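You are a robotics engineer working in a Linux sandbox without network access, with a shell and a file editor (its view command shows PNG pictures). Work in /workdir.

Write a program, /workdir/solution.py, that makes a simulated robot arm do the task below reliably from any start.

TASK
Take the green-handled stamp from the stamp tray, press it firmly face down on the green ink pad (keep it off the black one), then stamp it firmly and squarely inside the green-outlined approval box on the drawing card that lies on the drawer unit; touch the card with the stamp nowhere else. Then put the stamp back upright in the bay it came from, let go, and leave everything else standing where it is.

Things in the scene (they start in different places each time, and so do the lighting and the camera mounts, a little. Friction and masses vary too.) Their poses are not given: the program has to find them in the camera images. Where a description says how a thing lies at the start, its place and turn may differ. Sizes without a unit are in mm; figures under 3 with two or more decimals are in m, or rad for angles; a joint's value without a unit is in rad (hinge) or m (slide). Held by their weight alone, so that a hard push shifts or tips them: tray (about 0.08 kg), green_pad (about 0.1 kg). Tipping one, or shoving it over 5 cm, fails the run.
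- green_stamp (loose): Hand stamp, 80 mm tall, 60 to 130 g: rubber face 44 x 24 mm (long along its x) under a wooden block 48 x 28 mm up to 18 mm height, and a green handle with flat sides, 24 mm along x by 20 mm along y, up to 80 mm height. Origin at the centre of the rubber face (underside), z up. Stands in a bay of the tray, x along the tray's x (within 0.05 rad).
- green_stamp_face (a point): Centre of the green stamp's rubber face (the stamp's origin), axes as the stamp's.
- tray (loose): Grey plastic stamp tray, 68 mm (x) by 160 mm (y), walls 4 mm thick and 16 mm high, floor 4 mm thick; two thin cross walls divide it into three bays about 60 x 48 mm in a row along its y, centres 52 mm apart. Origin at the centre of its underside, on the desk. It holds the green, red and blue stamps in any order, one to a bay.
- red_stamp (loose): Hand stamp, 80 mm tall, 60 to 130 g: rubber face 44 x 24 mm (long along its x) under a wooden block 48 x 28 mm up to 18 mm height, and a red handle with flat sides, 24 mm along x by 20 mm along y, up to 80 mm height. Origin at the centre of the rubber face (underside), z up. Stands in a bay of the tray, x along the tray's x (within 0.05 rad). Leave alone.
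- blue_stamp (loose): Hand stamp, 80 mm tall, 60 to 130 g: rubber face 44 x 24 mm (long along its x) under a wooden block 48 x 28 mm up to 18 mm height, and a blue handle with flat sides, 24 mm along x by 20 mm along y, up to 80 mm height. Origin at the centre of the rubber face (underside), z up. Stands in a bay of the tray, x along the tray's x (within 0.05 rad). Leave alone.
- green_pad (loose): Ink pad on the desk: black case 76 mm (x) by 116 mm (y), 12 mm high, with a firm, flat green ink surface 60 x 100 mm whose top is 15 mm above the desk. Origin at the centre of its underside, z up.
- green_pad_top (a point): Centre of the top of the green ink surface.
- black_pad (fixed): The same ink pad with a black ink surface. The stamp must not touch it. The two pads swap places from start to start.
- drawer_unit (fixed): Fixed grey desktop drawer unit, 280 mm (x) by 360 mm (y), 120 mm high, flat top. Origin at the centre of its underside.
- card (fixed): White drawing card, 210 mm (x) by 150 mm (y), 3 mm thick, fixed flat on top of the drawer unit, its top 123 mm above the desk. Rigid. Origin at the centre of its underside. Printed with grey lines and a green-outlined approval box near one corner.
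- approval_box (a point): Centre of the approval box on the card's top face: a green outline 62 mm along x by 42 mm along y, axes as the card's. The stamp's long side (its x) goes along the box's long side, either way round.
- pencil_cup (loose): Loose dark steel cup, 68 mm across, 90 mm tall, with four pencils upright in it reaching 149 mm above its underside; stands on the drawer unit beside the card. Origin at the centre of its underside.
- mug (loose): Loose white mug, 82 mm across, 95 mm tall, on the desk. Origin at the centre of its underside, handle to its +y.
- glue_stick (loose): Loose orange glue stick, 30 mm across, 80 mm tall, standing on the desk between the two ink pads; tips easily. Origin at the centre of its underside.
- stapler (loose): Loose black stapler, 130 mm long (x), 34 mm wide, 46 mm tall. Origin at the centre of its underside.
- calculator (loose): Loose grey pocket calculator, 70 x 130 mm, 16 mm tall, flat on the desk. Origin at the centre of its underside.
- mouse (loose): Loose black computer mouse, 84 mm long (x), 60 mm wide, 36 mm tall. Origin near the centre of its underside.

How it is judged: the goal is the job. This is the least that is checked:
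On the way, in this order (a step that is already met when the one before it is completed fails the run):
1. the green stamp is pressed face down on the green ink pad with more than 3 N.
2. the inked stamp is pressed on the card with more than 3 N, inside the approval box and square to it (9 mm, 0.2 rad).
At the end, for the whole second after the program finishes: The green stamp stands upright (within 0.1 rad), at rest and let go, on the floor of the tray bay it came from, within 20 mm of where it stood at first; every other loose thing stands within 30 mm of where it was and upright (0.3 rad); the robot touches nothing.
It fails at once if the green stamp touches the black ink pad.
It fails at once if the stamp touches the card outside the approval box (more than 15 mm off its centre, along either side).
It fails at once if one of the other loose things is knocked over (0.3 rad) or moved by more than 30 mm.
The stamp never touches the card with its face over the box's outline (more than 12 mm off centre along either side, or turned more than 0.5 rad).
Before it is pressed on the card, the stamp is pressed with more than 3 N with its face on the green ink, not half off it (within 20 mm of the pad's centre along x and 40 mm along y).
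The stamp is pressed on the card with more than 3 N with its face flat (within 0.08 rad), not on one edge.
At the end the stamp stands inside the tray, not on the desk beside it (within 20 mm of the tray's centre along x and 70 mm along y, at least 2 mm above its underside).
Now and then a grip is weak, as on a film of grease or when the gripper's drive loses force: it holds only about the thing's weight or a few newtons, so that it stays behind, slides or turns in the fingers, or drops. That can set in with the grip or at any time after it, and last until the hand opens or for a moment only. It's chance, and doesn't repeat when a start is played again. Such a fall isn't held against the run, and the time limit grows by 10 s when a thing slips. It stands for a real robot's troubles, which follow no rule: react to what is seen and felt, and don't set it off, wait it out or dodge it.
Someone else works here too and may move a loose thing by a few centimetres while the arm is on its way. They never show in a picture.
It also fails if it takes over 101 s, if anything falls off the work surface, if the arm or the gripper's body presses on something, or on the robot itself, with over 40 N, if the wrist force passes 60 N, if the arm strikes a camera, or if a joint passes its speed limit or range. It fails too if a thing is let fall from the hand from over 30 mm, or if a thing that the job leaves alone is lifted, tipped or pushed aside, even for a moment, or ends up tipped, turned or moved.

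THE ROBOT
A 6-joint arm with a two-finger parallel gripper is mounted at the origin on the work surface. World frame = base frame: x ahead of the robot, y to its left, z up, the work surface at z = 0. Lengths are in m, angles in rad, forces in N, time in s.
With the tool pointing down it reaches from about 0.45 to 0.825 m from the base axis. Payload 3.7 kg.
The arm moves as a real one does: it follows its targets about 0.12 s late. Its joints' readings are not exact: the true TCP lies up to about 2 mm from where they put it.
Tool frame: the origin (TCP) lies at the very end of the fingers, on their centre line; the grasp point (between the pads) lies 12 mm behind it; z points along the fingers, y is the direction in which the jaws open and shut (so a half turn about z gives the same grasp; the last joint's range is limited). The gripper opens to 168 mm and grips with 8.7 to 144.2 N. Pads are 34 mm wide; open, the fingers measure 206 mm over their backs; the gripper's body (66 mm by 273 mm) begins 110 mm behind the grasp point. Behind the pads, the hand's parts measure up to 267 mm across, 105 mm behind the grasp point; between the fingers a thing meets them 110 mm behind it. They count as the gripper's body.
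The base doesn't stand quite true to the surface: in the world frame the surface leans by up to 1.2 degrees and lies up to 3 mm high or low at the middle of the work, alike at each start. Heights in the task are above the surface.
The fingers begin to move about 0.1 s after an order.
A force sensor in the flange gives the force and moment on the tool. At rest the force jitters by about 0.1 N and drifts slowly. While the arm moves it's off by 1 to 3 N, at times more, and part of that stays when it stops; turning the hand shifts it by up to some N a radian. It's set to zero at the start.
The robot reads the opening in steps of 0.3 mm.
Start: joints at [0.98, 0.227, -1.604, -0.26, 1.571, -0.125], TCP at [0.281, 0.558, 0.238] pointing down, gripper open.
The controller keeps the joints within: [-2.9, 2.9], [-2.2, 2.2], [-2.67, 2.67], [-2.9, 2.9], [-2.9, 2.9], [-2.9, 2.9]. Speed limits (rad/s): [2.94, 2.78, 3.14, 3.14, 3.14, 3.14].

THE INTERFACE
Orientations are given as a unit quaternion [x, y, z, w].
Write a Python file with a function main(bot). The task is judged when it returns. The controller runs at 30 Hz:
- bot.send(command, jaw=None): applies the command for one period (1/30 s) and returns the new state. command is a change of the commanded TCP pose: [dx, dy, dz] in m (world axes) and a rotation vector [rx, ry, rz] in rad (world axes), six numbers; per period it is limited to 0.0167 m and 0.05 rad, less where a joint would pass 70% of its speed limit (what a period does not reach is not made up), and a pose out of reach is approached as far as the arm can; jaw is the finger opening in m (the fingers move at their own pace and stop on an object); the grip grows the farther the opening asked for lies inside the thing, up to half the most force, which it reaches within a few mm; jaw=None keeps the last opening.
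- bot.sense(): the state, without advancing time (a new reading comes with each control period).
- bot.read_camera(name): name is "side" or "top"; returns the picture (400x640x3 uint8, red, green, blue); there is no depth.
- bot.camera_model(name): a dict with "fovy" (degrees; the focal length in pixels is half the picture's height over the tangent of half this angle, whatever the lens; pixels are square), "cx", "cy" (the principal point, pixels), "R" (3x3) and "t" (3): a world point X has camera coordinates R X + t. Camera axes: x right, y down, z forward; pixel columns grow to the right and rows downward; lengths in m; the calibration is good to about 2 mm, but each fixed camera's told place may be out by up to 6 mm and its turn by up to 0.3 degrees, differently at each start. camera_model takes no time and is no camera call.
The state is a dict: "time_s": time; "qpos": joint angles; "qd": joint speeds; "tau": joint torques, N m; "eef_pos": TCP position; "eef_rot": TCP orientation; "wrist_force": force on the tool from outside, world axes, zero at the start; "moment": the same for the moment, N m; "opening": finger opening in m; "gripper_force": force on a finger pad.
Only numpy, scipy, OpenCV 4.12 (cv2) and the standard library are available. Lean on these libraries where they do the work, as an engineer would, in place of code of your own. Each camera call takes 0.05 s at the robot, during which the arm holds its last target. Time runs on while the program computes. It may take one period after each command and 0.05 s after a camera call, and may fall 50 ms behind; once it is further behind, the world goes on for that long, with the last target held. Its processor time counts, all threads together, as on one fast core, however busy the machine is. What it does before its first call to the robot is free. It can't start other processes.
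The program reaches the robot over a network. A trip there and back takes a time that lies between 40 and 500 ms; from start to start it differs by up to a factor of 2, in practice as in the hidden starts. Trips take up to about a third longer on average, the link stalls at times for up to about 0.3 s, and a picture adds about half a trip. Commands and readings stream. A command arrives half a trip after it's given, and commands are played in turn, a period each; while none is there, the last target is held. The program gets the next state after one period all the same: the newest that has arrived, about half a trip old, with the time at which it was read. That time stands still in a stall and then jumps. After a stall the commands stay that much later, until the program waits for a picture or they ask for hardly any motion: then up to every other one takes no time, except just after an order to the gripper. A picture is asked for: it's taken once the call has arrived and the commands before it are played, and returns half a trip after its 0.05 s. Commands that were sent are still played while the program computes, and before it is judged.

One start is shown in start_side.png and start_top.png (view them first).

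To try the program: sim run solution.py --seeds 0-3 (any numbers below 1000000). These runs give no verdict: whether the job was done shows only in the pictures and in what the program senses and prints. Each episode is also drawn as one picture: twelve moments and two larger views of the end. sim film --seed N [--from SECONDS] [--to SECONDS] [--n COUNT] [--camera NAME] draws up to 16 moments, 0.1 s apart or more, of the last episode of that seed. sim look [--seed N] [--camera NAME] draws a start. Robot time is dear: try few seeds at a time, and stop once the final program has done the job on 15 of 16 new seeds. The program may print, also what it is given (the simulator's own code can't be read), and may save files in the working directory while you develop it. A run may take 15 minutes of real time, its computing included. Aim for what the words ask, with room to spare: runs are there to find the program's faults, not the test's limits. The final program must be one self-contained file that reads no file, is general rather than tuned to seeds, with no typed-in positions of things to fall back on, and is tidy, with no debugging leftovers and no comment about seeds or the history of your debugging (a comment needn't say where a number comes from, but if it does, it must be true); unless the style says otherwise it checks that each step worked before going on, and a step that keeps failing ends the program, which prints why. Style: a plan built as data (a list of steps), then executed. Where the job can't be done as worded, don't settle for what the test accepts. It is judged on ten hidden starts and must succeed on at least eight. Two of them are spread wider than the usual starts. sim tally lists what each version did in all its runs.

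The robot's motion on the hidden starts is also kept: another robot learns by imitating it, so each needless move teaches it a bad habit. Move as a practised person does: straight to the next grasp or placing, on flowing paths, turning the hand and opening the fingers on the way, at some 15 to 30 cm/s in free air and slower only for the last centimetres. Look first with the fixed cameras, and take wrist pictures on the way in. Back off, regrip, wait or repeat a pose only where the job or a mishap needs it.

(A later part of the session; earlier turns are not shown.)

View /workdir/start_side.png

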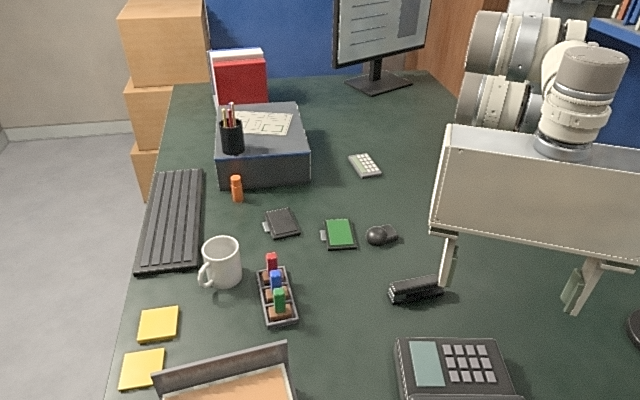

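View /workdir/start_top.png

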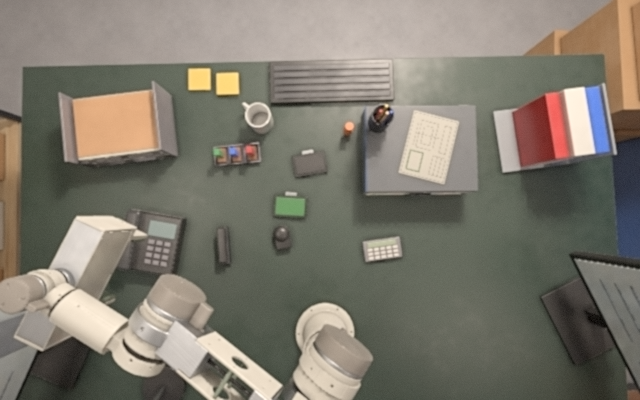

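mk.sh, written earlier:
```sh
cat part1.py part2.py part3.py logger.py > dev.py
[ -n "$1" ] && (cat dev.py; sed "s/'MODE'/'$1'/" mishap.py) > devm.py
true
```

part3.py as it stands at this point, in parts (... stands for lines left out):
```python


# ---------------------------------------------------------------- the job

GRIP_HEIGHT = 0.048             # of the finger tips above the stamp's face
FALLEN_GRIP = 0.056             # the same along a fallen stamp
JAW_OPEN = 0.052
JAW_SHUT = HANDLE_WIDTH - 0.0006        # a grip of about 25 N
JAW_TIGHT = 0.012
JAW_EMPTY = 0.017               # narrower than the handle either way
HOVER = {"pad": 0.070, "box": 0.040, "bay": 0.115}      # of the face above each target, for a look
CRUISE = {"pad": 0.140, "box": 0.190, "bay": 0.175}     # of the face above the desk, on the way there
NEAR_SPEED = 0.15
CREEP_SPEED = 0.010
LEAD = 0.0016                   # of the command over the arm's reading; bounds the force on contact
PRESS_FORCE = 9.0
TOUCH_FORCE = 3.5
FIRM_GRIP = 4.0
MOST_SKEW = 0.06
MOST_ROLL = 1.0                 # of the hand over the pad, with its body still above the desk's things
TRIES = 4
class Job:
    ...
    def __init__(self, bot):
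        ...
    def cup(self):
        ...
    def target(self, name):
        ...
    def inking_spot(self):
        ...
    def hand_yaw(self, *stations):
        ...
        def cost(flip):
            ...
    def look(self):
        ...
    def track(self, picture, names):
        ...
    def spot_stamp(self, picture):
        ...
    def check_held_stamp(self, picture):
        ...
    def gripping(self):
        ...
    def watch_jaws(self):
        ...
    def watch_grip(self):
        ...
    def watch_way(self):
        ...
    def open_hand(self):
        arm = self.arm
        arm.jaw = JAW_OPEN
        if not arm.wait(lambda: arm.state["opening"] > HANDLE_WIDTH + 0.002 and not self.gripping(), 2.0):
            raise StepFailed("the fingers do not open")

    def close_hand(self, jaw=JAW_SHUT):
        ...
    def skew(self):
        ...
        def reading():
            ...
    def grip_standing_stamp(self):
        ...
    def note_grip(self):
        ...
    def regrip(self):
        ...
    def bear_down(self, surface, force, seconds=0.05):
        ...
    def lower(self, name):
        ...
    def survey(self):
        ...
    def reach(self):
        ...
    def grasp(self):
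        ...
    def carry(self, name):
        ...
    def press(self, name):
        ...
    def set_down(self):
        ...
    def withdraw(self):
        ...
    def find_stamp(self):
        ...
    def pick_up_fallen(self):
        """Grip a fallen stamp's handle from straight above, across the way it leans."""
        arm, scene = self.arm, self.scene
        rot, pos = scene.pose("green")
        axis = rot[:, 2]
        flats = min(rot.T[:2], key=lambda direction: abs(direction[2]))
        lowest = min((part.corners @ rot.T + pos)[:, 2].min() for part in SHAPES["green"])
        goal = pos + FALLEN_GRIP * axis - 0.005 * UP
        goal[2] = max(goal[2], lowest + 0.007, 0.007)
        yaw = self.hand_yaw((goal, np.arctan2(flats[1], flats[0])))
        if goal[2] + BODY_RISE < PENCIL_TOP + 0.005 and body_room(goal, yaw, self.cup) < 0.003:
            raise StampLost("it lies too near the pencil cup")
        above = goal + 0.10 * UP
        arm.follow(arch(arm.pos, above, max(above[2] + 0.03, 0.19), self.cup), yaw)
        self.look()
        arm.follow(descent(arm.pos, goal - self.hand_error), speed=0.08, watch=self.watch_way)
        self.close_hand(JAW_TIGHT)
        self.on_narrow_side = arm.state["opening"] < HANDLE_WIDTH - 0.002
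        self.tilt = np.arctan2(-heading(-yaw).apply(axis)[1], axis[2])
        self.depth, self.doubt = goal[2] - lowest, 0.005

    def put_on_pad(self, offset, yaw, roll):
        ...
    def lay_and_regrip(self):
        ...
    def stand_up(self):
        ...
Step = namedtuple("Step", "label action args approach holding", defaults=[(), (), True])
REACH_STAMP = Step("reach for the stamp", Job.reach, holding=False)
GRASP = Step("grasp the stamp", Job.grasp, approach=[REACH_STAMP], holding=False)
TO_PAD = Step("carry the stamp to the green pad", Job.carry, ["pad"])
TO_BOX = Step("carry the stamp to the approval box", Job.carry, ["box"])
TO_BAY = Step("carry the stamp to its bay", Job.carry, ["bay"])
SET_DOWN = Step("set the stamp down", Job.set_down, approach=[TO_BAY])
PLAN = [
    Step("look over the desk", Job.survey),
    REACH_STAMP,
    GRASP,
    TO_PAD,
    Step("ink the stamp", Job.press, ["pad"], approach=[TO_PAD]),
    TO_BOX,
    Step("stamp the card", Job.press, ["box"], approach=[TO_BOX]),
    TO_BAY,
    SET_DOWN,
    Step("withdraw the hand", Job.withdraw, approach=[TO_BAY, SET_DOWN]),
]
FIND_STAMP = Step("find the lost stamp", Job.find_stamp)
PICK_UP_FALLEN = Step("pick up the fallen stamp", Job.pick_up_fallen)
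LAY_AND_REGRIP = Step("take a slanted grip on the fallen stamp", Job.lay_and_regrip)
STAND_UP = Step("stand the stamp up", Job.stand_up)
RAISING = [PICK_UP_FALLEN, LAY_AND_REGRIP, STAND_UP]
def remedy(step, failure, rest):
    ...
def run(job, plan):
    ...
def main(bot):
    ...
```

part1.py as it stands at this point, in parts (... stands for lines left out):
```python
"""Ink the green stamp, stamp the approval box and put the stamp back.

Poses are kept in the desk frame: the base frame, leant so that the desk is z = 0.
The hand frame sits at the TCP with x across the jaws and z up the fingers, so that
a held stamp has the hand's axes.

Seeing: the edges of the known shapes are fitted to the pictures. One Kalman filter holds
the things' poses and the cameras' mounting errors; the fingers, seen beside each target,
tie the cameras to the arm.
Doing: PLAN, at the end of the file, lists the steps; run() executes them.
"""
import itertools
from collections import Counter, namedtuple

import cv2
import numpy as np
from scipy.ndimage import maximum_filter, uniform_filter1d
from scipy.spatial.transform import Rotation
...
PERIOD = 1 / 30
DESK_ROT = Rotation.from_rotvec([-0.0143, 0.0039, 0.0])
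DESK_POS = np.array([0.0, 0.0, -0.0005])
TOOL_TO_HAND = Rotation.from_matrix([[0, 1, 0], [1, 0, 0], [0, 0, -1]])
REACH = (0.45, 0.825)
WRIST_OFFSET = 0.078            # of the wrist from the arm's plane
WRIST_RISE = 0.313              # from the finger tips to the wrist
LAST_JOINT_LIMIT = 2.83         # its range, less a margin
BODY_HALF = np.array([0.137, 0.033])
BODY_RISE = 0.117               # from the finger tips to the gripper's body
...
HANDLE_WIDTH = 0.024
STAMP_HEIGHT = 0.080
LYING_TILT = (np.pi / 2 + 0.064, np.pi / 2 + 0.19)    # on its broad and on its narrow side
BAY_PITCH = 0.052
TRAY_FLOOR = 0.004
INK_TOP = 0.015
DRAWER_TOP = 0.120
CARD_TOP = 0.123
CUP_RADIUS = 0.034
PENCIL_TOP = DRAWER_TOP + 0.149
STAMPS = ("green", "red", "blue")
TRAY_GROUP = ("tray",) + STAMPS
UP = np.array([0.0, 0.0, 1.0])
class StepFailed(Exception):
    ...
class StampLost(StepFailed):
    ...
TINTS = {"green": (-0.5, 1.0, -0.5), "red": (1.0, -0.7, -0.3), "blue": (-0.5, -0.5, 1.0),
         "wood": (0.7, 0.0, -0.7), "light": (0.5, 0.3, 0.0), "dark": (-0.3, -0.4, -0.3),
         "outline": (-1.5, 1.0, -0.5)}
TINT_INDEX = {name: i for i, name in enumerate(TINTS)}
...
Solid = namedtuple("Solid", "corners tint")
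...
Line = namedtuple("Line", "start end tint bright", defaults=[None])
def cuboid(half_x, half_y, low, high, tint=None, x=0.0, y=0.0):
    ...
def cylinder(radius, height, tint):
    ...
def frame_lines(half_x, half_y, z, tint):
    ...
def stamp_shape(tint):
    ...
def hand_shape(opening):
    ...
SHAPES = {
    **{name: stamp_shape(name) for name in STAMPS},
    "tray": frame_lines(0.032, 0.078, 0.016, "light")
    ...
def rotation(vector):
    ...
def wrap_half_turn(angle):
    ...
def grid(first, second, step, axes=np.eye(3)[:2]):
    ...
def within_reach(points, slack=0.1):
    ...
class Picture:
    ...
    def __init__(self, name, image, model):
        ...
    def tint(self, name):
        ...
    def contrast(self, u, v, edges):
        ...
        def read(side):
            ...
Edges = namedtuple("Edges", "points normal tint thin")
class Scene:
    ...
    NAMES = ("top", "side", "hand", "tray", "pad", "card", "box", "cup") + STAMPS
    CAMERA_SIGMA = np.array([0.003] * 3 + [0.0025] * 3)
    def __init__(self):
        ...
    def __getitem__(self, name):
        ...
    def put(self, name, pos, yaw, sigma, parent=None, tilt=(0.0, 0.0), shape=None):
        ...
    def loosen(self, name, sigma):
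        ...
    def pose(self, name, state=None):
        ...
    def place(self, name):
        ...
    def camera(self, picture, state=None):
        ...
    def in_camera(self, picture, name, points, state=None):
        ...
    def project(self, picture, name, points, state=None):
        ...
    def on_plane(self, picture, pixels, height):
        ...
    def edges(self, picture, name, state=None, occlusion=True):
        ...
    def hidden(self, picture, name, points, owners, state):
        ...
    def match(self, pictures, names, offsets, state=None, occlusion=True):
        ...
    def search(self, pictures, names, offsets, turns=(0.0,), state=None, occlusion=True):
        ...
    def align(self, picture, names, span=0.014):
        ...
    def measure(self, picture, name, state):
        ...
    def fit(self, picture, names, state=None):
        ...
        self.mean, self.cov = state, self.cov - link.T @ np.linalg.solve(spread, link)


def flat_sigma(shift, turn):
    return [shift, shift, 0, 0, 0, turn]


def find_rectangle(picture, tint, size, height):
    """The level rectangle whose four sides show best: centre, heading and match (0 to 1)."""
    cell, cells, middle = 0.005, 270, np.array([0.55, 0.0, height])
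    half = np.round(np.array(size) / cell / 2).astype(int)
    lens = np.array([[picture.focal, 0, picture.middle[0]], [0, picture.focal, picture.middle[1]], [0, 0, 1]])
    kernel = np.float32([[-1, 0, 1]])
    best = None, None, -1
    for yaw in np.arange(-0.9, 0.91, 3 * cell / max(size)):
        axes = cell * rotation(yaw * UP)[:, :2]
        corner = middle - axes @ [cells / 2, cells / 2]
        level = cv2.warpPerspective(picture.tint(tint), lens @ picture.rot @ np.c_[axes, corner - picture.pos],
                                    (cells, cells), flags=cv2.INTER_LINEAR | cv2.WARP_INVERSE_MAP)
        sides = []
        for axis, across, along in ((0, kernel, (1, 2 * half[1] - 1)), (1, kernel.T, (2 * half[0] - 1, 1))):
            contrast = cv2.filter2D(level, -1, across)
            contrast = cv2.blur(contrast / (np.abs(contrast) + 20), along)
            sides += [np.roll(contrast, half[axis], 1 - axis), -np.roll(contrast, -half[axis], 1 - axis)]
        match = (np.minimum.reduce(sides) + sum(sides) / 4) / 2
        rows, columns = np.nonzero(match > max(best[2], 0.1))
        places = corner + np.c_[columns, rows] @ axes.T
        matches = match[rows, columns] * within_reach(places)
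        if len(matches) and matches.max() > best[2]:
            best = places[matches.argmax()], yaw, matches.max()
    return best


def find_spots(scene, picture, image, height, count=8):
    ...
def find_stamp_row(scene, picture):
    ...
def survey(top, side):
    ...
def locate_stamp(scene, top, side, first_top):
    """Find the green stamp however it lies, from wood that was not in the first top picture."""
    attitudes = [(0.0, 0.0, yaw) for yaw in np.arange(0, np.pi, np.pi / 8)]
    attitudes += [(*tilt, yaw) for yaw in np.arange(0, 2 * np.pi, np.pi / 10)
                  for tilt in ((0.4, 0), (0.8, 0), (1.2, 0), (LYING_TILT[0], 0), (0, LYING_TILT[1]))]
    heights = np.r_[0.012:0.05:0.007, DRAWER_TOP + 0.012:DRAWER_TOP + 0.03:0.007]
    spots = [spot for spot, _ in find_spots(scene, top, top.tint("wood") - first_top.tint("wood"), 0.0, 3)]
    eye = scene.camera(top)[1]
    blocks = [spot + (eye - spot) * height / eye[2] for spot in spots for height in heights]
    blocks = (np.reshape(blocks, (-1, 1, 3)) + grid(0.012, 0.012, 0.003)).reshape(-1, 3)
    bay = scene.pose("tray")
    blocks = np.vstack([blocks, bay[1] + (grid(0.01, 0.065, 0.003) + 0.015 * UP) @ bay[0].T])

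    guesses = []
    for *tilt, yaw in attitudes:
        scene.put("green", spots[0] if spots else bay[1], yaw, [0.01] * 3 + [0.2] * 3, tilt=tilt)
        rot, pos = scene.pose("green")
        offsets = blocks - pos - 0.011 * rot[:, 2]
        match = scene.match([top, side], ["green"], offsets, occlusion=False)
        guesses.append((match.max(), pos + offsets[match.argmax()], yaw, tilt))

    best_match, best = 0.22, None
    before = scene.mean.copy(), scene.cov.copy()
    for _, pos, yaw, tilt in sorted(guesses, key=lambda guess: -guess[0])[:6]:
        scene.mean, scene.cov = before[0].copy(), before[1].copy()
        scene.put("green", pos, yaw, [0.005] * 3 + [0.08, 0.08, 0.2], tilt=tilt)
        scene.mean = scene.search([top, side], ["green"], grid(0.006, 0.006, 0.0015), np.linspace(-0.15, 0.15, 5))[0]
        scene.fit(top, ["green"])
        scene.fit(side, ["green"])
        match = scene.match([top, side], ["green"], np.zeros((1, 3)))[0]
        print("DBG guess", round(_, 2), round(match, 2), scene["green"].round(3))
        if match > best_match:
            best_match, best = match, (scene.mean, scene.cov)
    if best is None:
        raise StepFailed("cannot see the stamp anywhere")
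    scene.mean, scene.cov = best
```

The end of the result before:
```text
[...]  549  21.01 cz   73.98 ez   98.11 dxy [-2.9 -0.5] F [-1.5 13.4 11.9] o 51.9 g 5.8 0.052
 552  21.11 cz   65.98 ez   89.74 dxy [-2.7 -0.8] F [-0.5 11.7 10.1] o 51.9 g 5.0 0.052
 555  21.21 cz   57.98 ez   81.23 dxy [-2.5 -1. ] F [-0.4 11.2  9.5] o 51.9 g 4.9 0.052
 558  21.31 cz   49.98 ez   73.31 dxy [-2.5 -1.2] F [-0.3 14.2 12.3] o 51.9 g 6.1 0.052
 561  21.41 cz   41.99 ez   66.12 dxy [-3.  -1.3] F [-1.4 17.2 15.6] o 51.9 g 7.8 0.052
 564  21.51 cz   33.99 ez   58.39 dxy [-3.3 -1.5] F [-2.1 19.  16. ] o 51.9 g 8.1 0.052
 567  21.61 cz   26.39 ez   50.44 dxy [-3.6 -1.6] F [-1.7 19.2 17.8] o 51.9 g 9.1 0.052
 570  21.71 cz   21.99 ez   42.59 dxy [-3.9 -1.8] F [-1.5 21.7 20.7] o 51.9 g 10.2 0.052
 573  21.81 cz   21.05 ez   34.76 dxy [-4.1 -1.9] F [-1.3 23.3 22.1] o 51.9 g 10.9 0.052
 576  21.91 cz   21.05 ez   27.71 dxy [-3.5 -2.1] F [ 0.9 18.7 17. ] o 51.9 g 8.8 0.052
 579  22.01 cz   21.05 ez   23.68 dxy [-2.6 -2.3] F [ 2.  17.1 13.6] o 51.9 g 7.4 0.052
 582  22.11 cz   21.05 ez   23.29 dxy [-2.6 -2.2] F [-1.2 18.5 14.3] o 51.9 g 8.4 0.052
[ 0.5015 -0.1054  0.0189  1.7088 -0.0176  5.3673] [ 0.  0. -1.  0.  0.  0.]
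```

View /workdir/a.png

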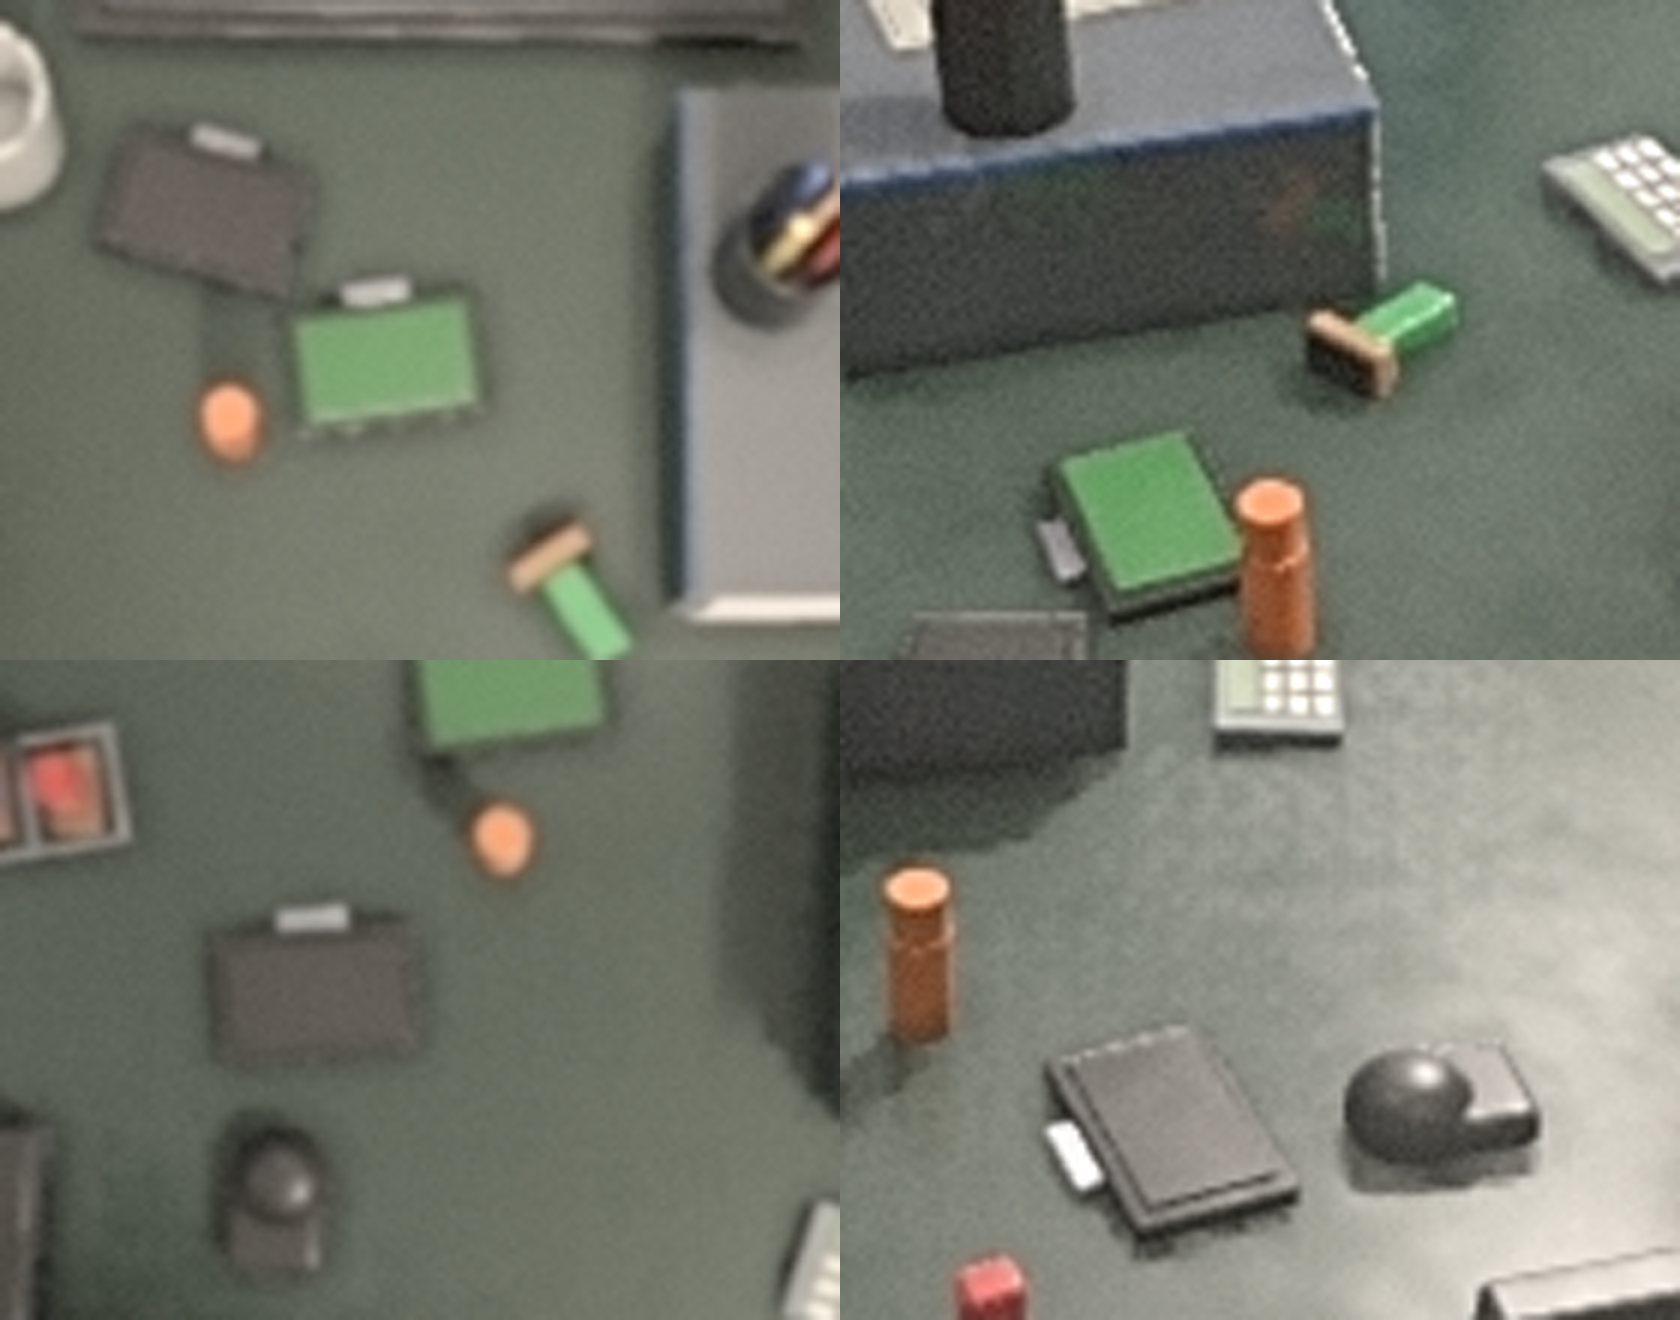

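```bash
cd /workdir; python3 - <<'E'
def rep(a,b):
    global s
    assert a in s,a
    s=s.replace(a,b)
s=open('part3.py').read()
rep('''        above = goal + 0.10 * UP
''','''        above = np.array([*goal[:2], max(goal[2] + 0.08, DRAWER_TOP + 0.025)])
        arm.jaw = JAW_NARROW
''')
rep("JAW_SHUT =","JAW_NARROW = 0.038              # for a stamp that has fallen among other things\nJAW_SHUT =")
rep('''        if not arm.wait(lambda: arm.state["opening"] > HANDLE_WIDTH + 0.002 and not self.gripping(), 2.0):
            raise''','''        arm.wait(lambda: arm.state["opening"] > HANDLE_WIDTH + 0.002 and not self.gripping(), 2.0)
        if arm.state["opening"] < HANDLE_WIDTH + 0.002:
            raise''')
open('part3.py','w').write(s)
s=open('part1.py').read()
rep("cannot see the stamp anywhere","cannot see the stamp anywhere within reach")
rep("the fingers, seen beside each target,\ntie the cameras","the gripper, seen above each target,\nties the cameras")
rep("def find_rectangle(picture, tint, size, height):\n    \"\"\"The level rectangle whose four sides show best:","def find_rectangle(picture, tint, size, height):\n    \"\"\"The level rectangle within reach whose four sides show best:")
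rep("np.array([0.55, 0.0, height])","np.array([np.mean(REACH), 0.0, height])")
open('part1.py','w').write(s)
E
echo 'cat part1.py part2.py part3.py | grep -v "DBG" > solution.py' >> mk.sh; sh mk.sh drop2; sim run devm.py --seeds 4 | grep -v guess; cat solution.py | sed -n '490,$p'; awk 'length>120' solution.py
```

```text
seed 4: ran (58.02 s, 0.77 s of it while the program computed)
  peaks (forces smoothed over 0.04 s; joint_speed as a share of its limit): {'wrist_N': 13.49, 'joint_speed': 0.5}
  printed:
    DBG > look over the desk 0.0
    DBG > reach for the stamp 0.4333
    DBG tray match 0.47 [0.    0.001 0.    0.    0.    0.   ] [-0.0003 -0.0006 -0.    ]
    DBG > grasp the stamp 3.2083
    DBG grip 21.2 0.024408
    DBG > carry the stamp to the green pad 4.8333
    DBG held 0.37 0.0 0.37 [-0.0001 -0.0003 -0.0484  0.      0.      0.    ]
    DBG pad match 0.54 [ 0.    -0.001  0.     0.     0.     0.045] [ 0.0001 -0.0005  0.    ]
    DBG > ink the stamp 7.7
    DBG end [-0.9 -0.4 11.1] 12.2 0.02 t 9.6667
    DBG > carry the stamp to the approval box 9.6667
    DBG staged drop at [ 0.576 -0.074  0.224]
    Could not carry the stamp to the approval box: the stamp is not between the fingers.
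    DBG > find the lost stamp 11.4667
    DBG spot 0.06 [0.01 0.02 0.   0.   0.   0.  ]
    DBG pad match 0.47 [0.013 0.027 0.    0.    0.    0.06 ] [-0.0005  0.0003  0.    ]
    DBG > pick up the fallen stamp 16.425
    DBG grip 5.7 0.024747
    DBG > take a slanted grip on the fallen stamp 22.7
    DBG end [1.8 6.  9.1] 11.6 4.15 t 28.4667
    DBG grip 23.9 0.02373
    DBG > stand the stamp up 30.3
    DBG end [0.7 2.9 4.6] 5.4 -1.07 t 40.0667
    DBG > reach for the stamp 42.4667
    DBG spot 0.39 [ 0.001 -0.003  0.     0.     0.     0.   ]
    DBG > grasp the stamp 43.5583
    DBG grip 19.6 0.024069
    DBG > carry the stamp to the approval box 44.9583
    DBG held 0.37 0.001 0.37 [ 0.     -0.0001 -0.0491  0.      0.      0.    ]
    DBG > stamp the card 47.75
    DBG end [-3.9  3.2 10.2] 11.3 -0.41 t 49.5833
    DBG > carry the stamp to its bay 49.5833
    DBG held 0.29 0.0 0.29 [-0.     -0.0011 -0.0491  0.      0.      0.    ]
    DBG tray match 0.5 [0. 0. 0. 0. 0. 0.] [-0.0003  0.0004  0.    ]
    DBG > set the stamp down 53.175
    DBG end [-1.4 -0.9  5.7] 6.3 -0.17 t 55.075
    DBG > withdraw the hand 55.375
    DBG spot 0.37 [0.002 0.002 0.    0.    0.    0.   ]
    The card is stamped and the stamp is back in its bay.
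    /workdir/runs/r216436136.pkl
seed 4 drawn, picture: /workdir/pics/film_37_4.png
1 run
        if match > best_match:
            best_match, best = match, (scene.mean, scene.cov)
    if best is None:
        raise StepFailed("cannot see the stamp anywhere within reach")
    scene.mean, scene.cov = best


# ---------------------------------------------------------------- moving

SPEED = 0.28
ACCELERATION = 0.7
TURN_RATE = 1.35


def rounded(corners, drop=0.07):
    """A dense path from the first to the last point that cuts the corners between,
    by at most `drop` of an upright leg."""
    corners = np.array(corners, float)
    legs = np.diff(corners, axis=0)
    lengths = np.maximum(np.linalg.norm(legs, axis=1), 1e-6)
    share = np.full(len(legs), 0.5)
    share[[0, -1]] = 1.0
    upright = np.abs(legs[:, 2]) > 0.7 * lengths
    cuts = legs * np.minimum(share, np.where(upright, drop, 0.14) / lengths)[:, None]
    t = np.linspace(0, 1, 60)[:, None]
    bends = [corners[i] - (1 - t) ** 2 * cuts[i - 1] + t ** 2 * cuts[i] for i in range(1, len(legs))]
    points = np.vstack([corners[0], *bends, corners[-1]])
    run = distances(points)
    return resample(np.linspace(0, run[-1], max(int(run[-1] / 0.002), 30)), run, points)


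def distances(points):
    return np.r_[0, np.cumsum(np.linalg.norm(np.diff(points, axis=0), axis=1))]


def resample(at, known, rows):
    return np.column_stack([np.interp(at, known, column) for column in rows.T])


def arch(start, goal, cruise, cup):
    """The shortest path up, across at the cruising height and down that keeps off the pencil cup."""
    if np.linalg.norm((goal - start)[:2]) < 0.02:
        return rounded([start, [*start[:2], goal[2]] if goal[2] > start[2] + 0.02 else (start + goal) / 2, goal])
    across = np.cross(UP, goal - start)
    across /= np.linalg.norm(across)
    room = min(0.11, *(np.linalg.norm((end - cup)[:2]) - 0.004 for end in (start, goal)))
    climb = [start] if start[2] < cruise else []
    paths = []
    for detour in [[]] + [[cup + side * across] for side in np.linspace(-0.24, 0.24, 25)]:
        path = rounded([start, *([*point[:2], cruise] for point in [*climb, *detour, goal]), goal])
        if np.linalg.norm((path - cup)[:, :2], axis=1).min() >= room:
            if not detour:
                return path
            if within_reach(path, 0.02).all():
                paths.append(path)
    if paths:
        return min(paths, key=lambda path: distances(path)[-1])
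    high = PENCIL_TOP + 0.1
    return rounded([start, [*start[:2], high], [*goal[:2], high], goal])


def descent(start, goal):
    """A short way down that makes any sideways correction first."""
    drop = 0.0 if np.linalg.norm((goal - start)[:2]) > 0.008 else min(0.02, (start[2] - goal[2]) / 2)
    return rounded([start, [*goal[:2], start[2] - drop], goal], drop=0.02)


def timed(path, turn, speed):
    """Rows of (x, y, z, share of the turn made), one per period, from rest to rest."""
    run = distances(path)
    level = distances(path[:, :2])
    share = level / level[-1] if level[-1] > 0.03 else np.minimum(np.linspace(0, 2, len(path)), 1)
    share = share * share * (3 - 2 * share)
    step = max(run[-1] / (len(path) - 1), 1e-6)
    bend = np.linalg.norm(np.gradient(np.gradient(path, axis=0), axis=0), axis=1) / step ** 2
    limit = np.minimum(np.sqrt(1.3 * ACCELERATION / (bend + 1e-6)),
                       TURN_RATE * step / (turn * np.gradient(share) + 1e-9)).clip(max=speed)
    limit[[0, -1]] = 0
    for i in range(1, len(limit)):
        limit[i] = min(limit[i], np.sqrt(limit[i - 1] ** 2 + 2 * ACCELERATION * step))
    for i in range(len(limit) - 2, -1, -1):
        limit[i] = min(limit[i], np.sqrt(limit[i + 1] ** 2 + 2 * ACCELERATION * step))
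    times = np.r_[0, np.cumsum(2 * step / (limit[1:] + limit[:-1]))]
    rows = resample(np.arange(-2 * PERIOD, times[-1] + 4 * PERIOD, PERIOD), times, np.c_[path, share])
    rows = uniform_filter1d(rows, 7, axis=0, mode="nearest")
    stretch = max(1.0, turn * np.diff(rows[:, 3]).max() / (1.08 * TURN_RATE * PERIOD))
    return resample(np.linspace(0, len(rows) - 1, round(len(rows) * stretch)), np.arange(len(rows)), rows)


def heading(yaw):
    return Rotation.from_rotvec(yaw * UP)


def first_joint(pos, offset=WRIST_OFFSET):
    """The heading of the arm's plane when pos lies this far to its left."""
    return np.arctan2(pos[1], pos[0]) - np.arcsin(offset / np.hypot(pos[0], pos[1]))


def last_joint(pos, yaw):
    """The last joint's angle with the hand upright at this place and heading."""
    return first_joint(pos) - np.pi / 2 - yaw


def body_room(pos, yaw, cup):
    """The gap, seen from above, between the gripper's body and the pencil cup."""
    beyond = np.abs(heading(-yaw).apply(cup - pos)[:2]) - BODY_HALF
    return np.linalg.norm(np.maximum(beyond, 0)) - CUP_RADIUS


class Arm:
    """The arm in desk coordinates; pos, yaw and lean are what has been commanded."""

    def __init__(self, bot):
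        self.bot = bot
        self.state = bot.sense()
        self.pos = self.seen_pos
        self.yaw, pitch, roll = self.seen_rot.as_euler("ZYX")
        self.lean = np.array([pitch, roll])
        self.jaw = None

    @property
    def seen_pos(self):
        return DESK_ROT.inv().apply(self.state["eef_pos"] - DESK_POS)

    @property
    def seen_rot(self):
        return DESK_ROT.inv() * Rotation.from_quat(self.state["eef_rot"]) * TOOL_TO_HAND

    @property
    def push(self):
        return self.state["wrist_force"][2]

    def step(self, pos=None, angles=None):
        """One period towards a position and (yaw, pitch, roll); without them, hold still."""
        command = np.zeros(6)
        if pos is not None:
            command[:3], self.pos = DESK_ROT.apply(pos - self.pos), np.array(pos)
        if angles is not None:
            turn = Rotation.from_euler("ZYX", angles) * Rotation.from_euler("ZYX", [self.yaw, *self.lean]).inv()
            command[3:], self.yaw, self.lean = DESK_ROT.apply(turn.as_rotvec()), angles[0], np.array(angles[1:])
        self.state = self.bot.send(command, self.jaw)

    def follow(self, path, yaw=None, roll=0.0, speed=SPEED, watch=None):
        """Run along a path, turning on the way. If watch() raises, brake before passing that on."""
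        first = np.array([self.yaw, *self.lean])
        turn = np.array([self.yaw if yaw is None else yaw, 0.0, roll]) - first
        rows = timed(path, np.abs(turn).sum(), speed)
        for i, row in enumerate(rows):
            self.step(row[:3], first + row[3] * turn)
            try:
                if watch:
                    watch()
            except StepFailed:
                for row in resample(i + np.cumsum(np.linspace(0.85, 0.1, 6)), np.arange(len(rows)), rows):
                    self.step(row[:3], first + row[3] * turn)
                raise

    def wait(self, done, seconds):
        """Hold still until done() or for at most this long; returns done()."""
        for _ in range(round(seconds / PERIOD)):
            if done():
                return True
            self.step()
        return done()

    def picture(self, name):
        """Take a picture at rest. If the controller cut a move short, go on from where the arm is."""
        image = self.bot.read_camera(name)
        self.state = self.bot.sense()
        if np.abs(self.state["qd"]).max() < 0.05:
            yaw, pitch, roll = self.seen_rot.as_euler("ZYX")
            slip = np.array([wrap_half_turn(yaw - self.yaw), *([pitch, roll] - self.lean)])
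            if np.linalg.norm(self.seen_pos - self.pos) > 0.005 or np.abs(slip).max() > 0.02:
                self.pos, self.yaw, self.lean = self.seen_pos, self.yaw + slip[0], self.lean + slip[1:]
        return Picture(name, image, self.bot.camera_model(name))


# ---------------------------------------------------------------- the job

GRIP_HEIGHT = 0.048             # of the finger tips above the stamp's face
FALLEN_GRIP = 0.056             # the same along a fallen stamp
JAW_OPEN = 0.052
JAW_NARROW = 0.038              # for a stamp that has fallen among other things
JAW_SHUT = HANDLE_WIDTH - 0.0006        # a grip of about 25 N
JAW_TIGHT = 0.012
JAW_EMPTY = 0.017               # narrower than the handle either way
HOVER = {"pad": 0.070, "box": 0.040, "bay": 0.115}      # of the face above each target, for a look
CRUISE = {"pad": 0.140, "box": 0.190, "bay": 0.175}     # of the face above the desk, on the way there
NEAR_SPEED = 0.15
CREEP_SPEED = 0.010
LEAD = 0.0016                   # of the command over the arm's reading; bounds the force on contact
PRESS_FORCE = 9.0
TOUCH_FORCE = 3.5
FIRM_GRIP = 4.0
MOST_SKEW = 0.06
MOST_ROLL = 1.0                 # of the hand over the pad, with its body still above the desk's things
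TRIES = 4


class Job:
    """The steps of the job. Each checks its own outcome and raises StepFailed if it is bad."""

    def __init__(self, bot):
        self.arm = Arm(bot)
        self.home = self.arm.pos, self.arm.yaw      # from where the arm hides nothing
        self.first_top = None
        self.scene = None
        self.bay = None                 # -1, 0 or 1 along the tray
        self.hand_error = np.zeros(3)   # where the camera sees the hand, less the arm's reading
        self.rest_push = 0.0            # the force sensor's upward reading without contact
        self.depth = GRIP_HEIGHT        # of the held stamp's lowest point under the finger tips
        self.doubt = 0.0                # how far that may be out
        self.stood = None               # place and heading at which the stamp last stood
        self.tilt = 0.0                 # of a fallen stamp about the hand's x, against the hand
        self.on_narrow_side = False

    # ---- where to go

    @property
    def cup(self):
        return self.scene.place("cup")[0]

    def target(self, name):
        """Where the stamp's face should go, and its heading there."""
        if name == "box":
            return self.scene.place("box")
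        if name == "pad":
            return self.inking_spot()
        rot, pos = self.scene.pose("tray")
        return pos + rot @ [0, self.bay * BAY_PITCH, TRAY_FLOOR], self.scene.place("tray")[1]

    def inking_spot(self):
        """The spot nearest the ink's middle that keeps the gripper's body off the pencil cup."""
        (centre, pad_yaw), cup = self.scene.place("pad"), self.cup
        spots = []
        for shift, turn in itertools.product(np.linspace(-0.024, 0.024, 5), np.linspace(-0.3, 0.3, 7)):
            pos, yaw = centre + heading(pad_yaw).apply([0, shift, 0]), pad_yaw + turn
            spots.append((10 * max(0.035 - body_room(pos, yaw, cup), 0) + abs(shift) + 0.1 * abs(turn), pos, yaw))
        return min(spots, key=lambda spot: spot[0])[1:]

    def hand_yaw(self, *stations):
        """The hand's heading at the first (place, heading): of the ways round, the nearest
        one that leaves the last joint in its range there and, if it can, at all the stations."""
        def cost(flip):
            excess = [max(abs(last_joint(pos, wrap_half_turn(yaw) + flip)) - LAST_JOINT_LIMIT, 0)
                      for pos, yaw in stations]
            return excess[0], sum(excess), abs(wrap_half_turn(stations[0][1]) + flip - self.arm.yaw)

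        return wrap_half_turn(stations[0][1]) + min(np.pi * np.arange(-2, 2), key=cost)

    # ---- looking

    def look(self):
        """A side picture, with the camera's error corrected by the gripper in it."""
        arm, scene = self.arm, self.scene
        for _ in range(2):
            arm.step()
        picture = arm.picture("side")
        self.rest_push = arm.push
        yaw, pitch, roll = arm.seen_rot.as_euler("ZYX")
        span = 0.006 if "hand" in scene.shapes else 0.012
        scene.put("hand", arm.seen_pos, yaw, [0.001] * 3 + [0.002] * 3, tilt=(roll, pitch),
                  shape=hand_shape(arm.state["opening"]))
        carried = ["green"] if scene.parent["green"] == "hand" else []
        scene.fit(picture, ["hand"], scene.align(picture, ["hand"] + carried, span))
        self.hand_error = (scene["hand"][:3] - arm.seen_pos) * [1, 1, 0]
        return picture

    def track(self, picture, names):
        """Find a loose thing again, which someone may have moved."""
        scene = self.scene
        state, _ = scene.search([picture], names, grid(0.066, 0.066, 0.003), np.linspace(-0.3, 0.3, 5))
        state, match = scene.search([picture], names, grid(0.005, 0.005, 0.001), np.linspace(-0.09, 0.09, 5), state)
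        change = (state - scene.mean)[scene.slot[names[0]]]
        if match < 0.12:
            raise StepFailed(f"cannot see the {names[0]}")
        moved = np.linalg.norm(change[:2]) > 0.005 or abs(change[5]) > 0.1
        scene.loosen(names[0], flat_sigma(0.05, 0.3) if moved else flat_sigma(0.001, 0.01))
        scene.fit(picture, names, state)
< truncated lines 325-353 >
....arm.state["gripper_force"] > FIRM_GRIP

    def watch_jaws(self):
        if self.arm.state["opening"] < JAW_EMPTY:
            raise StampLost("the stamp is not between the fingers")

    def watch_grip(self):
        """Squeeze harder while the grip feels slack; if the fingers then close, the stamp is gone."""
        self.watch_jaws()
        self.arm.jaw = JAW_SHUT if self.gripping() else JAW_TIGHT

    def watch_way(self):
        if self.arm.push - self.rest_push > 10:
            raise StepFailed("something is in the way")

    def open_hand(self):
        arm = self.arm
        arm.jaw = JAW_OPEN
        arm.wait(lambda: arm.state["opening"] > HANDLE_WIDTH + 0.002 and not self.gripping(), 2.0)
        if arm.state["opening"] < HANDLE_WIDTH + 0.002:
            raise StepFailed("the fingers do not open")

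    def close_hand(self, jaw=JAW_SHUT):
        """Grip the handle, afresh if the grip turns out slack."""
        arm = self.arm
        for _ in range(TRIES):
            arm.jaw = jaw
            arm.wait(lambda: arm.state["opening"] < HANDLE_WIDTH + 0.002 or self.gripping(), 2.0)
            if not arm.wait(self.gripping, 0.5):
                arm.jaw = JAW_TIGHT
                arm.wait(lambda: self.gripping() or arm.state["opening"] < JAW_EMPTY, 0.8)
            self.watch_jaws()
            if arm.state["opening"] > HANDLE_WIDTH + 0.006:
                raise StampLost("the fingers did not close on the handle's flats")
            if self.gripping():
                return
            self.open_hand()
        raise StampLost("the grip stays slack")

    def skew(self):
        """How far the handle is turned in the fingers, either way, going by the opening."""
        def reading():
            return (self.arm.state["opening"] - HANDLE_WIDTH) / 0.018

        self.arm.wait(lambda: reading() < MOST_SKEW, 0.3)
        return reading()

    def grip_standing_stamp(self):
        """Close on the stamp at self.stood, turning the hand if the handle sits askew."""
        arm = self.arm
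        self.close_hand()
        first = self.skew()
        for turn in (first, -2 * first):
            if self.skew() < MOST_SKEW:
                break
            self.open_hand()
            arm.follow(rounded([arm.pos, arm.pos]), arm.yaw + turn)
            self.close_hand()
        if self.skew() > 2 * MOST_SKEW:
            self.stood = None
            raise StampLost("the handle sits askew in the fingers")
        self.note_grip()

    def note_grip(self):
        """The stamp stands at self.stood and the fingers are shut on it."""
        self.depth, self.doubt = self.arm.seen_pos[2] - self.stood[0][2], 0.0
        self.scene.put("green", -self.depth * UP, 0, [0.0003, 0.0015, 0.001, 0, 0, 0], parent="hand")

    def regrip(self):
        """Take a fresh grip on the stamp where it stands."""
        arm = self.arm
        self.open_hand()
        arm.follow(rounded([arm.pos, [*arm.pos[:2], self.stood[0][2] + GRIP_HEIGHT]]), speed=NEAR_SPEED)
        self.grip_standing_stamp()

    def bear_down(self, surface, force, seconds=0.05):
        """Creep down until the stamp has borne this force for a while; False if it gives way.

        Readings come late, so below the height at which contact is due the command stays
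        within a short lead of the newest reading.
        """
        arm = self.arm
        due = surface + self.depth
        lead, borne = LEAD, 0.0
        for _ in range(round(8 / PERIOD)):
            push, height = arm.push - self.rest_push, arm.seen_pos[2]
            if height < due - self.doubt - 0.004:
                break
            if push > force:
                borne += PERIOD
                if borne >= seconds:
                    return True
                z = arm.pos[2] + (0.0001 if push > 30 else 0)
            else:
                lead = min(lead + 0.001 * PERIOD * (push > TOUCH_FORCE), 2 * LEAD)
                z = np.clip(min(height - lead, due + self.doubt - 0.001), arm.pos[2] - CREEP_SPEED * PERIOD, arm.pos[2])
            arm.step([*arm.pos[:2], z])
        return False

    def lower(self, name):
        """Bring the held stamp's face to just above its target."""
        arm = self.arm
        pos, _ = self.stood = self.target(name)
        yaw = self.hand_yaw(self.stood)
        face = heading(yaw).apply([*self.scene["green"][:2], -self.depth])
        goal = pos - face - self.hand_error + (0.0025 + self.doubt) * UP
        arm.follow(descent(arm.pos, goal), yaw, speed=NEAR_SPEED, watch=self.watch_way)

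    # ---- the steps

    def survey(self):
        self.first_top = self.arm.picture("top")
        self.scene, self.bay = survey(self.first_top, self.arm.picture("side"))

    def reach(self):
        arm, scene = self.arm, self.scene
        pos, yaw = scene.place("green")
        above = pos + (STAMP_HEIGHT + 0.03) * UP
        if pos[2] < DRAWER_TOP - 0.01 and body_room(pos, yaw, self.cup) < 0.003:
            raise StepFailed("the hand would strike the pencil cup")
        arm.jaw = JAW_OPEN
        arm.follow(arch(arm.pos, above, above[2] + 0.06, self.cup), self.hand_yaw((pos, yaw), *map(self.target, HOVER)))
        if scene.parent["green"] == "tray":
            self.track(self.look(), TRAY_GROUP)
        elif not self.spot_stamp(self.look()):
            raise StampLost("the stamp does not stand where it was thought to")

    def grasp(self):
        arm = self.arm
        pos, _ = self.stood = self.scene.place("green")
        arm.follow(descent(arm.pos, pos + GRIP_HEIGHT * UP - self.hand_error), self.hand_yaw(self.stood),
                   speed=NEAR_SPEED, watch=self.watch_way)
        self.grip_standing_stamp()

    def carry(self, name):
        arm, scene = self.arm, self.scene
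        pos, yaw = self.target(name)
        hang = self.depth * UP
        cruise = max(CRUISE[name], self.stood[0][2] + 0.05)
        path = arch(arm.pos - hang, pos + HOVER[name] * UP, cruise, self.cup) + hang
        arm.follow(path, self.hand_yaw((pos, yaw)), watch=self.watch_grip)
        picture = self.look()
        if not self.gripping():
            arm.jaw = JAW_TIGHT
            arm.wait(lambda: self.gripping() or arm.state["opening"] < JAW_EMPTY, 0.6)
        self.watch_grip()
        self.check_held_stamp(picture)
        if name == "box":
            scene.fit(picture, ["card", "box"])
        else:
            self.track(picture, ["pad"] if name == "pad" else ["tray", "red", "blue"])

    def press(self, name):
        self.lower(name)
        for _ in range(TRIES):
            pressed = self.bear_down(self.stood[0][2], PRESS_FORCE, 0.25)
            depth = self.arm.seen_pos[2] - self.stood[0][2]
            if not (pressed and self.gripping() and abs(depth - GRIP_HEIGHT) < 0.005):
                print("The stamp has shifted in the fingers; taking a fresh grip.")
                self.regrip()
            elif self.doubt or abs(depth - self.depth) > 0.001:
                self.note_grip()
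            if pressed:
                return
        raise StepFailed("the stamp will not bear a firm press")

    def set_down(self):
        self.lower("bay")
        self.bear_down(TRAY_FLOOR, TOUCH_FORCE)
        self.open_hand()

    def withdraw(self):
        arm, scene = self.arm, self.scene
        arm.follow(rounded([arm.pos, [*arm.pos[:2], STAMP_HEIGHT + 0.05]]))
        scene.put("green", *self.stood, flat_sigma(0.003, 0.02))
        standing = self.spot_stamp(self.look())
        astray = heading(-self.stood[1]).apply(scene.place("green")[0] - self.stood[0])
        if not standing or abs(astray[0]) > 0.009 or abs(astray[1]) > 0.013:
            self.stood = None
            raise StampLost("the stamp does not stand in its bay")

    # ---- the steps after a loss

    def find_stamp(self):
        """Look where the stamp last stood, else all over. Returns the steps that stand it up, if needed."""
        arm, scene = self.arm, self.scene
        self.open_hand()
        stood, self.stood = self.stood, None
        if stood:
            scene.put("green", *stood, flat_sigma(0.003, 0.02))
            if self.spot_stamp(self.look()):
                return []
        scene.put("green", -UP, 0, np.zeros(6))     # out of sight until it is found
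        arm.follow(arch(arm.pos, self.home[0], self.home[0][2] + 0.01, self.cup), self.home[1])
        side, top = self.look(), arm.picture("top")
        self.track(top, ["pad"])
        locate_stamp(scene, top, side, self.first_top)
        rot, pos = scene.pose("green")
        tilt = np.arccos(rot[2, 2])
        if tilt > 0.2:
            return [PICK_UP_FALLEN] + [LAY_AND_REGRIP] * int(tilt > MOST_ROLL) + [STAND_UP]
        floors = np.array([0.0, TRAY_FLOOR, INK_TOP, DRAWER_TOP, CARD_TOP])
        pos[2] = floors[np.abs(floors - pos[2]).argmin()]
        scene.put("green", pos, scene.place("green")[1], flat_sigma(0.003, 0.02))
        return []

    def pick_up_fallen(self):
        """Grip a fallen stamp's handle from straight above, across the way it leans."""
        arm, scene = self.arm, self.scene
        rot, pos = scene.pose("green")
        axis = rot[:, 2]
        flats = min(rot.T[:2], key=lambda direction: abs(direction[2]))
        lowest = min((part.corners @ rot.T + pos)[:, 2].min() for part in SHAPES["green"])
        goal = pos + FALLEN_GRIP * axis - 0.005 * UP
        goal[2] = max(goal[2], lowest + 0.007, 0.007)
        yaw = self.hand_yaw((goal, np.arctan2(flats[1], flats[0])))
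        if goal[2] + BODY_RISE < PENCIL_TOP + 0.005 and body_room(goal, yaw, self.cup) < 0.003:
            raise StampLost("it lies too near the pencil cup")
        above = np.array([*goal[:2], max(goal[2] + 0.08, DRAWER_TOP + 0.025)])
        arm.jaw = JAW_NARROW
        arm.follow(arch(arm.pos, above, max(above[2] + 0.03, 0.19), self.cup), yaw)
        self.look()
        arm.follow(descent(arm.pos, goal - self.hand_error), speed=0.08, watch=self.watch_way)
        self.close_hand(JAW_TIGHT)
        self.on_narrow_side = arm.state["opening"] < HANDLE_WIDTH - 0.002
        self.tilt = np.arctan2(-heading(-yaw).apply(axis)[1], axis[2])
        self.depth, self.doubt = goal[2] - lowest, 0.005

    def put_on_pad(self, offset, yaw, roll):
        """Take the fallen stamp over the pad, let it down with the hand at this attitude and let go."""
        arm = self.arm
        goal = self.scene.place("pad")[0] + offset + (self.depth + self.doubt + 0.002) * UP
        above = np.array([*goal[:2], 0.2])
        if np.linalg.norm((goal - arm.pos)[:2]) < 0.03 or abs(yaw - arm.yaw) > 0.3:
            arm.follow(rounded([arm.pos, [*arm.pos[:2], max(arm.pos[2] + 0.05, 0.2)]]), watch=self.watch_jaws)
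        arm.follow(arch(arm.pos, above, 0.22, self.cup), yaw, watch=self.watch_jaws)
        if roll:
            arm.follow(rounded([arm.pos, goal + 0.05 * UP]), roll=roll, watch=self.watch_jaws)
        arm.follow(rounded([arm.pos, goal]), roll=roll, speed=NEAR_SPEED, watch=self.watch_jaws)
        arm.wait(lambda: arm.seen_pos[2] < goal[2] + 0.002, 1.0)
        self.rest_push = arm.push
        self.bear_down(INK_TOP, TOUCH_FORCE)
        self.open_hand()

    def lay_and_regrip(self):
        """Lay the stamp on the pad, handle to the left, and grip it again with the hand leant towards its axis."""
        arm = self.arm
        (centre, pad_yaw), side = self.scene.place("pad"), np.sign(self.tilt)
        offset = heading(pad_yaw).apply([0, FALLEN_GRIP - STAMP_HEIGHT / 2, 0])
        self.put_on_pad(offset, pad_yaw - np.pi * (side > 0), 0.0)
        goal, roll = centre + offset + 0.0135 * UP, side * 0.62
        arm.follow(rounded([arm.pos, arm.pos + 0.04 * UP, goal]), roll=roll, speed=NEAR_SPEED)
        self.close_hand(JAW_TIGHT)
        self.tilt = side * LYING_TILT[int(self.on_narrow_side)] - roll

    def stand_up(self):
        """Stand the stamp on the pad. The hand rolls to the left, out of the arm's plane, where it is free."""
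        arm, centre = self.arm, self.scene.place("pad")[0]
        roll = -np.clip(self.tilt, -MOST_ROLL, MOST_ROLL)
        yaw = first_joint(centre, WRIST_OFFSET - WRIST_RISE * np.sin(abs(roll))) - np.pi * (roll > 0)
        self.depth, self.doubt = FALLEN_GRIP, 0.008
        self.put_on_pad(np.zeros(3), yaw, roll)
        arm.follow(rounded([arm.pos, arm.pos + 0.04 * UP]), roll=roll)
        arm.follow(rounded([arm.pos, [*arm.pos[:2], 0.18]]))
        self.scene.put("green", centre, yaw + np.pi / 2 * self.on_narrow_side, flat_sigma(0.003, 0.02))


# ---------------------------------------------------------------- the plan

# `approach` lists the steps that lead up to a step again when it has failed;
# `holding` tells whether these start with the stamp in the hand.
Step = namedtuple("Step", "label action args approach holding", defaults=[(), (), True])

REACH_STAMP = Step("reach for the stamp", Job.reach, holding=False)
GRASP = Step("grasp the stamp", Job.grasp, approach=[REACH_STAMP], holding=False)
TO_PAD = Step("carry the stamp to the green pad", Job.carry, ["pad"])
TO_BOX = Step("carry the stamp to the approval box", Job.carry, ["box"])
TO_BAY = Step("carry the stamp to its bay", Job.carry, ["bay"])
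SET_DOWN = Step("set the stamp down", Job.set_down, approach=[TO_BAY])

PLAN = [
    Step("look over the desk", Job.survey),
    REACH_STAMP,
    GRASP,
    TO_PAD,
    Step("ink the stamp", Job.press, ["pad"], approach=[TO_PAD]),
    TO_BOX,
    Step("stamp the card", Job.press, ["box"], approach=[TO_BOX]),
    TO_BAY,
    SET_DOWN,
    Step("withdraw the hand", Job.withdraw, approach=[TO_BAY, SET_DOWN]),
]

FIND_STAMP = Step("find the lost stamp", Job.find_stamp)
PICK_UP_FALLEN = Step("pick up the fallen stamp", Job.pick_up_fallen)
LAY_AND_REGRIP = Step("take a slanted grip on the fallen stamp", Job.lay_and_regrip)
STAND_UP = Step("stand the stamp up", Job.stand_up)
RAISING = [PICK_UP_FALLEN, LAY_AND_REGRIP, STAND_UP]


def remedy(step, failure, rest):
    """The steps that follow a failed one."""
    if step in RAISING:
        return [FIND_STAMP] + [later for later in rest if later not in RAISING]
    again = [*step.approach, step]
    if isinstance(failure, StampLost):
        again = [FIND_STAMP] + [REACH_STAMP, GRASP] * step.holding + again
    return again + rest


def run(job, plan):
    """Execute the steps in order, with any that they call for. Returns whether all worked."""
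    steps, failures = list(plan), Counter()
    while steps:
        step, *steps = steps
        try:
            steps = (step.action(job, *step.args) or []) + steps
        except StepFailed as failure:
            print(f"Could not {step.label}: {failure}.")
            failures[step.label] += 1
            if failures[step.label] == TRIES:
                print(f"Giving up after {TRIES} tries.")
                return False
            steps = remedy(step, failure, steps)
    return True


def main(bot):
    if run(Job(bot), PLAN):
        print("The card is stamped and the stamp is back in its bay.")
```

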